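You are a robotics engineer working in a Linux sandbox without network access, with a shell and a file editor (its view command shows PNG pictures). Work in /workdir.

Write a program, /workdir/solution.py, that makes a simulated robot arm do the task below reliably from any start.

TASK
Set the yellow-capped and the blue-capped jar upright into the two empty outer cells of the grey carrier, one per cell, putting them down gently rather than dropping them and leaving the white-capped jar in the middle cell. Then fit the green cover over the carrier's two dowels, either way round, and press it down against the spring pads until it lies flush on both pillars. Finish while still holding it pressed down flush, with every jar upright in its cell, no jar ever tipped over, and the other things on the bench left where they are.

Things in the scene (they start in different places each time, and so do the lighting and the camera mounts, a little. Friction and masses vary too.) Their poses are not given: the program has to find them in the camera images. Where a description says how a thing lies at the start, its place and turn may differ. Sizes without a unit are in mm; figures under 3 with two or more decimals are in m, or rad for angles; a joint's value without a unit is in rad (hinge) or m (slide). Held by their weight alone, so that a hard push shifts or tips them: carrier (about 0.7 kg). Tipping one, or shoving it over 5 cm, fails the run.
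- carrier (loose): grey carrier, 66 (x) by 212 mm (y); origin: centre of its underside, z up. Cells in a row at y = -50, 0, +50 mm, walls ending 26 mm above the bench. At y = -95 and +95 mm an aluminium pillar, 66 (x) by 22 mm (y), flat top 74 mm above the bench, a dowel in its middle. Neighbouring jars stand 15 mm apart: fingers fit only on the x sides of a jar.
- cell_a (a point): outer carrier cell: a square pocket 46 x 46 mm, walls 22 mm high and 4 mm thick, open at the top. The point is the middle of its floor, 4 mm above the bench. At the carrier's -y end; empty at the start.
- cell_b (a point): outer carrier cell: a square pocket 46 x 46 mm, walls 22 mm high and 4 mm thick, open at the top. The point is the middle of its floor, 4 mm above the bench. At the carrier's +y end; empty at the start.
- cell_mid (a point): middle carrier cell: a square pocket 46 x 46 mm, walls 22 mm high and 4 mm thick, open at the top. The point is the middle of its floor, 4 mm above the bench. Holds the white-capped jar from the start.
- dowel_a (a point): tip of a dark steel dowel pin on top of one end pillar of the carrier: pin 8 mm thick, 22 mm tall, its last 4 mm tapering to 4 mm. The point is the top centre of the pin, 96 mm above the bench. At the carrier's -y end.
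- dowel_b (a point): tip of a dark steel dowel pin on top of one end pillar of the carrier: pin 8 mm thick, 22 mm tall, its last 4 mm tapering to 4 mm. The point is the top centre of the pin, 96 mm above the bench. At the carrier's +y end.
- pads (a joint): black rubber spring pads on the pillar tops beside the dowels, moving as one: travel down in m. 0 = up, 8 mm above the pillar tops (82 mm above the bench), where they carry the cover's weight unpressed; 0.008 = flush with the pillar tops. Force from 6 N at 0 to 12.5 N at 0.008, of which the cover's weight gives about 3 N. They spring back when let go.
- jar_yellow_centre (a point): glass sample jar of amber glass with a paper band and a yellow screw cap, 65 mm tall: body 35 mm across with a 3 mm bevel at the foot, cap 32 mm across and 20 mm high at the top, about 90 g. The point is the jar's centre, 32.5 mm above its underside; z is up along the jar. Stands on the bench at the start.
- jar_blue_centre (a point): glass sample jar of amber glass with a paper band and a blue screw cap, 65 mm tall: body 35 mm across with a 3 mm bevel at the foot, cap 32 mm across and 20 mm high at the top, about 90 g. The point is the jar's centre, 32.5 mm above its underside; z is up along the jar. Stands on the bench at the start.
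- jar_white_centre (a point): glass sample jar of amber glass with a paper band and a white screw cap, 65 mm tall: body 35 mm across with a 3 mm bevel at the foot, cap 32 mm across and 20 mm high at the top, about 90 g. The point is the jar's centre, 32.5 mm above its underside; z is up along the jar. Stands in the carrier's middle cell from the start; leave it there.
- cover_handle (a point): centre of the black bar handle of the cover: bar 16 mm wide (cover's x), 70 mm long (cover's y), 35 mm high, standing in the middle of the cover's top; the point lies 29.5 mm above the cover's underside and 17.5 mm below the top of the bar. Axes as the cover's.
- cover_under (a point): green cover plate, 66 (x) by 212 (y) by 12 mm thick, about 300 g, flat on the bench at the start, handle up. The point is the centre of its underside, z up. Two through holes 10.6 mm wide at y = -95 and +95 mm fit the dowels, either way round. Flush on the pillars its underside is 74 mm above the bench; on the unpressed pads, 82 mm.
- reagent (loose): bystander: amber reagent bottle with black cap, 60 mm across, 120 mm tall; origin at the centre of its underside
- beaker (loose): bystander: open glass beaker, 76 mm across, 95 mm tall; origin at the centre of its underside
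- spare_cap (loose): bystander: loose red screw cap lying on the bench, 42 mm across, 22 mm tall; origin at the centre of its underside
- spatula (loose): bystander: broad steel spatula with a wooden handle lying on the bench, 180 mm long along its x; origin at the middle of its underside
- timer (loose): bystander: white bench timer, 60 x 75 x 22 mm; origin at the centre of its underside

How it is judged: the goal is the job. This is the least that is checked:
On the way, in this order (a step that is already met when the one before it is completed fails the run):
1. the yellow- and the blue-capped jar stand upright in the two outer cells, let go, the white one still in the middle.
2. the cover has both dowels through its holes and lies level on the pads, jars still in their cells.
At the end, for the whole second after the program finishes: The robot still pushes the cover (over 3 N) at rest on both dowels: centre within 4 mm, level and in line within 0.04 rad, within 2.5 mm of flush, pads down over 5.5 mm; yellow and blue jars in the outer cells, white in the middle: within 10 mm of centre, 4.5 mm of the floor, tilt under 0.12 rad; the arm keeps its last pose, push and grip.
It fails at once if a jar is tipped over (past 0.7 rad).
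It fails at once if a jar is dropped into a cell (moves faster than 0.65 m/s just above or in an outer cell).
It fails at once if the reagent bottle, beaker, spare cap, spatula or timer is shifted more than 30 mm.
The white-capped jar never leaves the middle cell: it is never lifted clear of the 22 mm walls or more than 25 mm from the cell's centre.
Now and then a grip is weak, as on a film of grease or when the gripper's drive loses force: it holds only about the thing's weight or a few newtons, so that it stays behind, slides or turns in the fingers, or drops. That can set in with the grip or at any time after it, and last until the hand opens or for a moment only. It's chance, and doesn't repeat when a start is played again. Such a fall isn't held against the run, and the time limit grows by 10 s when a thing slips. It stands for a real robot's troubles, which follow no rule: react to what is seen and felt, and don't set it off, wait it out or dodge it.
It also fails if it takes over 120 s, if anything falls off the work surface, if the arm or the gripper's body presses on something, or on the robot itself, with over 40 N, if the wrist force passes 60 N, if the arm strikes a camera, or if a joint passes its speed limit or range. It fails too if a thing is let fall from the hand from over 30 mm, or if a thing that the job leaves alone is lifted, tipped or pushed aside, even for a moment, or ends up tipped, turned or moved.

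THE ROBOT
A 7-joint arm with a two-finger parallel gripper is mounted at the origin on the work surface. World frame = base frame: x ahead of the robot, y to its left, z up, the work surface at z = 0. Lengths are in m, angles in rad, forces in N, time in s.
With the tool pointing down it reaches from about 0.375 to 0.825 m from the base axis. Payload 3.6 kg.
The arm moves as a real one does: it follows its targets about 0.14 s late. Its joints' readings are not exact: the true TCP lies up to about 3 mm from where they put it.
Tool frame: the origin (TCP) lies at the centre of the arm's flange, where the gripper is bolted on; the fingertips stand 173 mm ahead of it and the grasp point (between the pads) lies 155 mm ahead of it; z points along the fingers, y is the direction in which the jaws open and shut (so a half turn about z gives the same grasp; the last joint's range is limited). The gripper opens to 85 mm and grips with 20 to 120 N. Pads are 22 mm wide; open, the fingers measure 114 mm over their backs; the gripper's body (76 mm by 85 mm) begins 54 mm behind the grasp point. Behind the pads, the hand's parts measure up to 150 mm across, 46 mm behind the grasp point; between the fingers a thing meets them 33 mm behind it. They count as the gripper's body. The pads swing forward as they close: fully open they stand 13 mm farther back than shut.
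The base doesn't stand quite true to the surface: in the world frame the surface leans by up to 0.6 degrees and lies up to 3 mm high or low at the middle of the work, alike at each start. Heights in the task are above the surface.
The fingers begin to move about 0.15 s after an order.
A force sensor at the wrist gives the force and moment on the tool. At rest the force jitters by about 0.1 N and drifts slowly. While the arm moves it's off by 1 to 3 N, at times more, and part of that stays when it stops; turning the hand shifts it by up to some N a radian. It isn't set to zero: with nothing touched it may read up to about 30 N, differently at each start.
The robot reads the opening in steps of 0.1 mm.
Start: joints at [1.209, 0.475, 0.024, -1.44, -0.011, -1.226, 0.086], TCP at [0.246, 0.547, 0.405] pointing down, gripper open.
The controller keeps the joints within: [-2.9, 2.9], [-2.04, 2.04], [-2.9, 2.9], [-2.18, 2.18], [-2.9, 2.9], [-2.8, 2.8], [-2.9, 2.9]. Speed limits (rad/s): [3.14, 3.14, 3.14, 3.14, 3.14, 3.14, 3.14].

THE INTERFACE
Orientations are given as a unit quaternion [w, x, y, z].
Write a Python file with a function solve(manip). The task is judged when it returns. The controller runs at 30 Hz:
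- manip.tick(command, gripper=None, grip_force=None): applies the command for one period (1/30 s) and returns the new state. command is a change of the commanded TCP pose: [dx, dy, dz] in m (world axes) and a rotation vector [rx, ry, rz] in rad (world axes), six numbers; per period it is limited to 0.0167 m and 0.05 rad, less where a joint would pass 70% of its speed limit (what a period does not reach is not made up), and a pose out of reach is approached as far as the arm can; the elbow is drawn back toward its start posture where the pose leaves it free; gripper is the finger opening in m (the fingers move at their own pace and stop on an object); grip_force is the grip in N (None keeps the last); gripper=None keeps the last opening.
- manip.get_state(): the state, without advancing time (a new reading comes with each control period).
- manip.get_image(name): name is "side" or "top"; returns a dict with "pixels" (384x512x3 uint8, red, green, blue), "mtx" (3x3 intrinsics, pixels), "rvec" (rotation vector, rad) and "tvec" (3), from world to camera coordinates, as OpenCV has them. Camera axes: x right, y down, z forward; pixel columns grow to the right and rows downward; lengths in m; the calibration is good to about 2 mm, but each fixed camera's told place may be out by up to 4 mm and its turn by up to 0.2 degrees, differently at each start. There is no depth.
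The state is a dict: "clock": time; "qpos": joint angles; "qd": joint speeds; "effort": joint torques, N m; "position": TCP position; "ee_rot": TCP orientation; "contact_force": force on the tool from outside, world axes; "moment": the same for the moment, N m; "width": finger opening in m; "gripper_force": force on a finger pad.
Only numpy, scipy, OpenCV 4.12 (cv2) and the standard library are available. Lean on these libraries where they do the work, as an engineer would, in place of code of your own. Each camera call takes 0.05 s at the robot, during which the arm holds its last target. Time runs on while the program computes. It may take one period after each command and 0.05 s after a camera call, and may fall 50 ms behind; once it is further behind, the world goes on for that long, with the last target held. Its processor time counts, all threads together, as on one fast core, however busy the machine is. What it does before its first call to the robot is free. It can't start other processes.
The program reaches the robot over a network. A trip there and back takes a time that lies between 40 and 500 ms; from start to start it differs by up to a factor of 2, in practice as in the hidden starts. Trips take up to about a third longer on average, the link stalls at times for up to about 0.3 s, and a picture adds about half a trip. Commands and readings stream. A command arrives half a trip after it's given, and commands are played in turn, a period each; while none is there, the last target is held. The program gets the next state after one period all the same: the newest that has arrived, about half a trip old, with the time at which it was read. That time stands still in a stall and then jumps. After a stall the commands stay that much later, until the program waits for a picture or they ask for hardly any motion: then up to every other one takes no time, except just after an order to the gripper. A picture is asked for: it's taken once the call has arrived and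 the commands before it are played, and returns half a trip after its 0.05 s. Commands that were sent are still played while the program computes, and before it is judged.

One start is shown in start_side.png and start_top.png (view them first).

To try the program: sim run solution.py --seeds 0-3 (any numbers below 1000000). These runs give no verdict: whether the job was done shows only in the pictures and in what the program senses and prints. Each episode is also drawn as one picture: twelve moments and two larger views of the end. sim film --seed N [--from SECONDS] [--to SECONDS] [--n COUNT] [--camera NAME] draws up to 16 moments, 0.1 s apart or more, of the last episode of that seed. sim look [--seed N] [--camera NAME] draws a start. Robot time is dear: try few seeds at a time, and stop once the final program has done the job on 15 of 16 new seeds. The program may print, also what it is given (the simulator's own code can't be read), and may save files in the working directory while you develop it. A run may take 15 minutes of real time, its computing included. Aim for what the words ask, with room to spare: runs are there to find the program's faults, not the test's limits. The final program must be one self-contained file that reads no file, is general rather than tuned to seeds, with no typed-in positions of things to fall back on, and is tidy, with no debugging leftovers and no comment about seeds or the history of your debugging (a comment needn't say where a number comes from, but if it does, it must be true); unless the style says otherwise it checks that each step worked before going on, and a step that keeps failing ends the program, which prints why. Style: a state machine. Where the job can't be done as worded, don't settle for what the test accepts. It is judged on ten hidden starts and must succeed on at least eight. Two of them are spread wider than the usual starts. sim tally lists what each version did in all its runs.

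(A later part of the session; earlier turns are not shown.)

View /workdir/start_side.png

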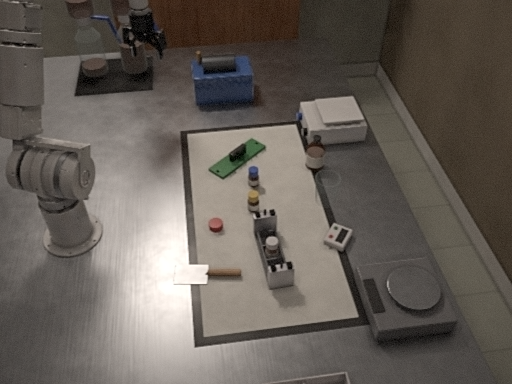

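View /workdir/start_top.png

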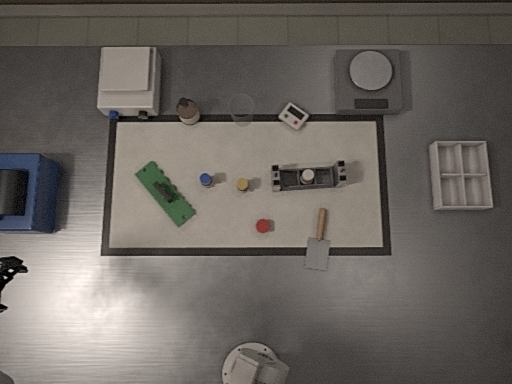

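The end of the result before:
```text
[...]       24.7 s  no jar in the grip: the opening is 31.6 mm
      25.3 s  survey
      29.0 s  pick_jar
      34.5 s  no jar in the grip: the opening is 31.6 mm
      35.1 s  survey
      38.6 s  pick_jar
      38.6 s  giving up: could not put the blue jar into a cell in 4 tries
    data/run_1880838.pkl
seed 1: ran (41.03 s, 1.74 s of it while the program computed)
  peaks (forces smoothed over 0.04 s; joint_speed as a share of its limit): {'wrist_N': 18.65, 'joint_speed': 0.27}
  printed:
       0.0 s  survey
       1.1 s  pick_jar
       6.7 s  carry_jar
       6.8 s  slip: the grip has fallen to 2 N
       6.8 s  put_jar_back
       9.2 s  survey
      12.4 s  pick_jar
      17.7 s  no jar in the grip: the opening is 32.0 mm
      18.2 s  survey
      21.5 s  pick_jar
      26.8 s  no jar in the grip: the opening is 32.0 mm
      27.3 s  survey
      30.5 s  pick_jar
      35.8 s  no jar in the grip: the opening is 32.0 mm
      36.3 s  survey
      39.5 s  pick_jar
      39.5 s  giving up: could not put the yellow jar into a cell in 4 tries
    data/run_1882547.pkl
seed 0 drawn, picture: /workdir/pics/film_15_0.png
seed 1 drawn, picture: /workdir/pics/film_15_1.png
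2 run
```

```bash
cd /workdir; cat > log.py <<'E'
import pickle,sys,numpy as np
np.set_printoptions(precision=1,suppress=True,linewidth=170)
T,S,Y=pickle.load(open(sys.argv[1],'rb')); a,b=float(sys.argv[2]),float(sys.argv[3]); n=int(sys.argv[4])
for c,k,s in T[::n]:
    if a<=s['clock']<=b: print('%.2f'%s['clock'],c[:3]*3e4,k or '',s['position']*1e3,s['contact_force'],np.round(s['moment']*100),'%.1f %.1f'%(s['width']*1e3,s['gripper_force']))
E
python3 log.py data/run_1882547.pkl 5.5 8 2;python3 log.py data/run_1880838.pkl 5.6 6.8 2; sim film --seed 1 --from 16.8 --to 17.8 --n 4 --camera side
```

```text
5.51 [0. 0. 0.]  [505.8 -26.4 205.3] [  1.2 -11.5  -4.9] [-11.   7. -17.] 59.9 0.0
5.58 [0. 0. 0.]  [505.8 -26.4 205.2] [  1.  -11.3  -4.8] [-10.   7. -17.] 59.9 0.0
5.65 [0. 0. 0.]  [505.7 -26.4 205.1] [  1.  -11.4  -5.2] [-11.   7. -17.] 59.9 0.0
5.72 [0. 0. 0.]  [505.7 -26.5 205. ] [  1.  -11.4  -5. ] [-11.   7. -16.] 59.9 0.0
5.78 [0. 0. 0.]  [505.7 -26.5 205. ] [  1.2 -11.5  -5.1] [-11.   7. -18.] 59.9 0.0
5.84 [0. 0. 0.]  [505.7 -26.5 204.9] [  1.3 -11.7  -4.9] [-11.   7. -17.] 59.9 0.0
5.92 [0. 0. 0.]  [505.7 -26.5 204.8] [  1.  -11.7  -5. ] [-10.   7. -18.] 59.9 0.0
5.98 [0. 0. 0.]  [505.7 -26.6 204.7] [  0.8 -11.6  -4.9] [-10.   7. -17.] 59.9 0.0
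6.05 [0. 0. 0.]  [505.7 -26.6 204.6] [  1.2 -11.3  -4.8] [-10.   6. -17.] 59.4 0.0
6.12 [0. 0. 0.]  [505.7 -26.6 204.5] [  1.  -11.4  -5. ] [-11.   7. -17.] 50.5 0.0
6.18 [0. 0. 0.]  [505.9 -26.6 204.5] [  1.2 -11.5  -4.9] [-11.   6. -17.] 40.6 0.0
6.24 [0. 0. 0.]  [506.1 -26.6 204.7] [  0.9 -10.4   7.9] [ 13.   9. -15.] 32.1 39.6
6.31 [0. 0. 0.]  [506.1 -26.6 204.7] [  1.1 -11.1   6.1] [ -2.   2. -17.] 32.0 39.2
6.38 [0. 0. 0.]  [506.1 -26.6 204.7] [  0.8 -10.6   8.3] [  3.   9. -17.] 32.0 39.4
6.45 [0. 0. 0.]  [506.1 -26.6 204.3] [  1.2 -11.4  -3.8] [-11.   6. -16.] 32.0 42.1
6.51 [0. 0. 0.]  [505.9 -26.6 204. ] [  1.3 -11.5  -6. ] [-10.   8. -17.] 33.9 9.3
6.58 [0. 0. 0.]  [505.8 -26.6 204. ] [  1.2 -11.5  -5.1] [-11.   5. -17.] 34.6 1.1
6.65 [0. 0. 0.]  [505.8 -26.6 203.9] [  1.2 -11.3  -5. ] [-11.   5. -17.] 34.6 1.2
6.72 [0. 0. 0.]  [505.8 -26.6 203.9] [  1.3 -11.5  -4.9] [-11.   5. -17.] 34.6 1.6
6.78 [1.4 1.6 0. ]  [505.8 -26.6 203.8] [  1.3 -11.5  -4.9] [-11.   5. -17.] 34.6 1.7
6.85 [3.2 3.5 0. ]  [505.8 -26.6 203.8] [  1.4 -11.4  -5. ] [-12.   5. -16.] 34.6 1.7
6.92 [0. 0. 0.]  [505.8 -26.6 204. ] [  0.9 -11.2  -5.4] [-11.   8. -17.] 34.6 1.7
6.98 [0. 0. 0.]  [505.8 -26.6 204.3] [  1.1 -11.4  -5.4] [-10.   8. -17.] 34.6 1.7
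7.05 [0. 0. 0.]  [505.8 -26.5 204.7] [  1.6 -11.7  -5.4] [-12.   6. -17.] 34.4 1.7
7.12 [0. 0. 0.]  [505.8 -26.4 205. ] [  1.  -11.4  -5.1] [-12.   6. -18.] 34.4 1.7
7.18 [0. 0. 0.]  [505.8 -26.3 205.1] [  1.  -11.7  -5.4] [-12.   7. -17.] 34.4 1.7
7.25 [0. 0. 0.]  [505.8 -26.3 205.2] [  1.  -11.6  -5.2] [-12.   7. -17.] 34.4 1.7
7.32 [0. 0. 0.]  [505.9 -26.3 205.3] [  1.1 -11.7  -5. ] [-11.   8. -17.] 34.4 1.7
7.38 [0. 0. 0.]  [505.9 -26.2 205.4] [  1.1 -11.5  -5.1] [-11.   8. -18.] 34.4 1.7
7.45 [0. 0. 0.]  [505.9 -26.2 205.4] [  1.3 -11.6  -5.2] [-10.   8. -17.] 34.4 1.7
7.52 [ 0.  0. -8.]  [506.  -26.2 205.4] [  0.9 -11.5  -5.1] [-10.   8. -17.] 34.4 1.7
7.58 [ 0.  0. -8.]  [506.  -26.2 205.5] [  1.  -11.6  -5.1] [-10.   8. -17.] 34.4 1.7
7.65 [ 0.  0. -8.]  [506.  -26.2 205.5] [  1.1 -11.5  -5.3] [-10.   9. -17.] 34.4 1.7
7.72 [ 0.  0. -8.]  [506.  -26.2 205.5] [  1.1 -11.5  -5. ] [-10.   8. -17.] 34.4 1.7
7.78 [ 0.  0. -8.]  [506.  -26.2 205.5] [  1.  -11.7  -4.9] [-10.   8. -17.] 34.4 1.7
7.84 [ 0.  0. -8.]  [506.  -26.2 205.4] [  1.  -11.2  -4.7] [-10.   9. -17.] 34.4 1.8
7.92 [ 0.   0.  -3.6]  [506.  -26.2 205.2] [  0.7 -11.6  -4.8] [-10.  10. -17.] 34.4 1.9
7.98 [ 0.   0.  -1.1]  [506.  -26.2 205.1] [  1.  -11.7  -4.6] [-10.  10. -18.] 34.4 1.9
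5.61 [0. 0. 0.]  [452.7  32.1 205. ] [  4.4  12.  -19.7] [ 34. -32. -12.] 59.9 0.0
5.67 [0. 0. 0.]  [452.7  32.1 205. ] [  4.6  11.9 -19.7] [ 34. -33. -12.] 59.9 0.0
5.74 [0. 0. 0.]  [452.6  32.1 204.9] [  4.6  11.9 -19.7] [ 34. -32. -12.] 59.9 0.0
5.81 [0. 0. 0.]  [452.6  32.1 204.9] [  4.5  12.2 -19.9] [ 34. -32. -13.] 59.9 0.0
5.88 [0. 0. 0.]  [452.6  32.1 204.8] [  4.3  11.7 -19.7] [ 34. -33. -12.] 59.9 0.0
5.94 [0. 0. 0.]  [452.6  32.1 204.8] [  4.4  11.9 -20. ] [ 34. -33. -13.] 59.9 0.0
6.01 [0. 0. 0.]  [452.6  32.1 204.8] [  4.3  11.9 -19.8] [ 34. -33. -12.] 59.9 0.0
6.08 [0. 0. 0.]  [452.6  32.1 204.8] [  4.3  11.7 -19.7] [ 34. -32. -12.] 59.9 0.0
6.14 [0. 0. 0.]  [452.6  32.1 204.8] [  4.3  11.8 -19.9] [ 34. -32. -12.] 52.9 0.0
6.21 [0. 0. 0.]  [452.6  32.1 204.8] [  4.3  11.8 -20. ] [ 34. -33. -12.] 43.1 0.0
6.28 [0. 0. 0.]  [452.7  32.  204.8] [  4.7  12.1 -10. ] [ 38. -22. -13.] 33.2 17.2
6.34 [0. 0. 0.]  [452.9  32.  205. ] [ 4.6 12.3 -5.7] [ 41. -34. -13.] 31.9 39.1
6.41 [0. 0. 0.]  [452.9  32.  205. ] [ 4.6 12.3 -7.1] [ 38. -35. -13.] 31.9 38.9
6.47 [0. 0. 0.]  [452.9  32.  205. ] [ 4.4 12.4 -5.9] [ 35. -32. -12.] 31.9 39.0
6.54 [0. 0. 0.]  [452.9  32.1 205. ] [ 4.5 12.2 -6. ] [ 34. -32. -13.] 31.9 39.0
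6.61 [0. 0. 0.] {'gripper': 0.06} [452.9  32.  205. ] [ 4.6 12.3 -6.4] [ 35. -33. -13.] 31.9 39.0
6.67 [0. 0. 0.]  [452.9  32.  205. ] [ 4.5 12.2 -6. ] [ 35. -32. -13.] 31.9 39.0
6.74 [0. 0. 0.]  [452.9  32.  205. ] [ 4.5 12.2 -6.2] [ 36. -32. -13.] 31.9 39.0
picture: /workdir/pics/part_0_1.png
```

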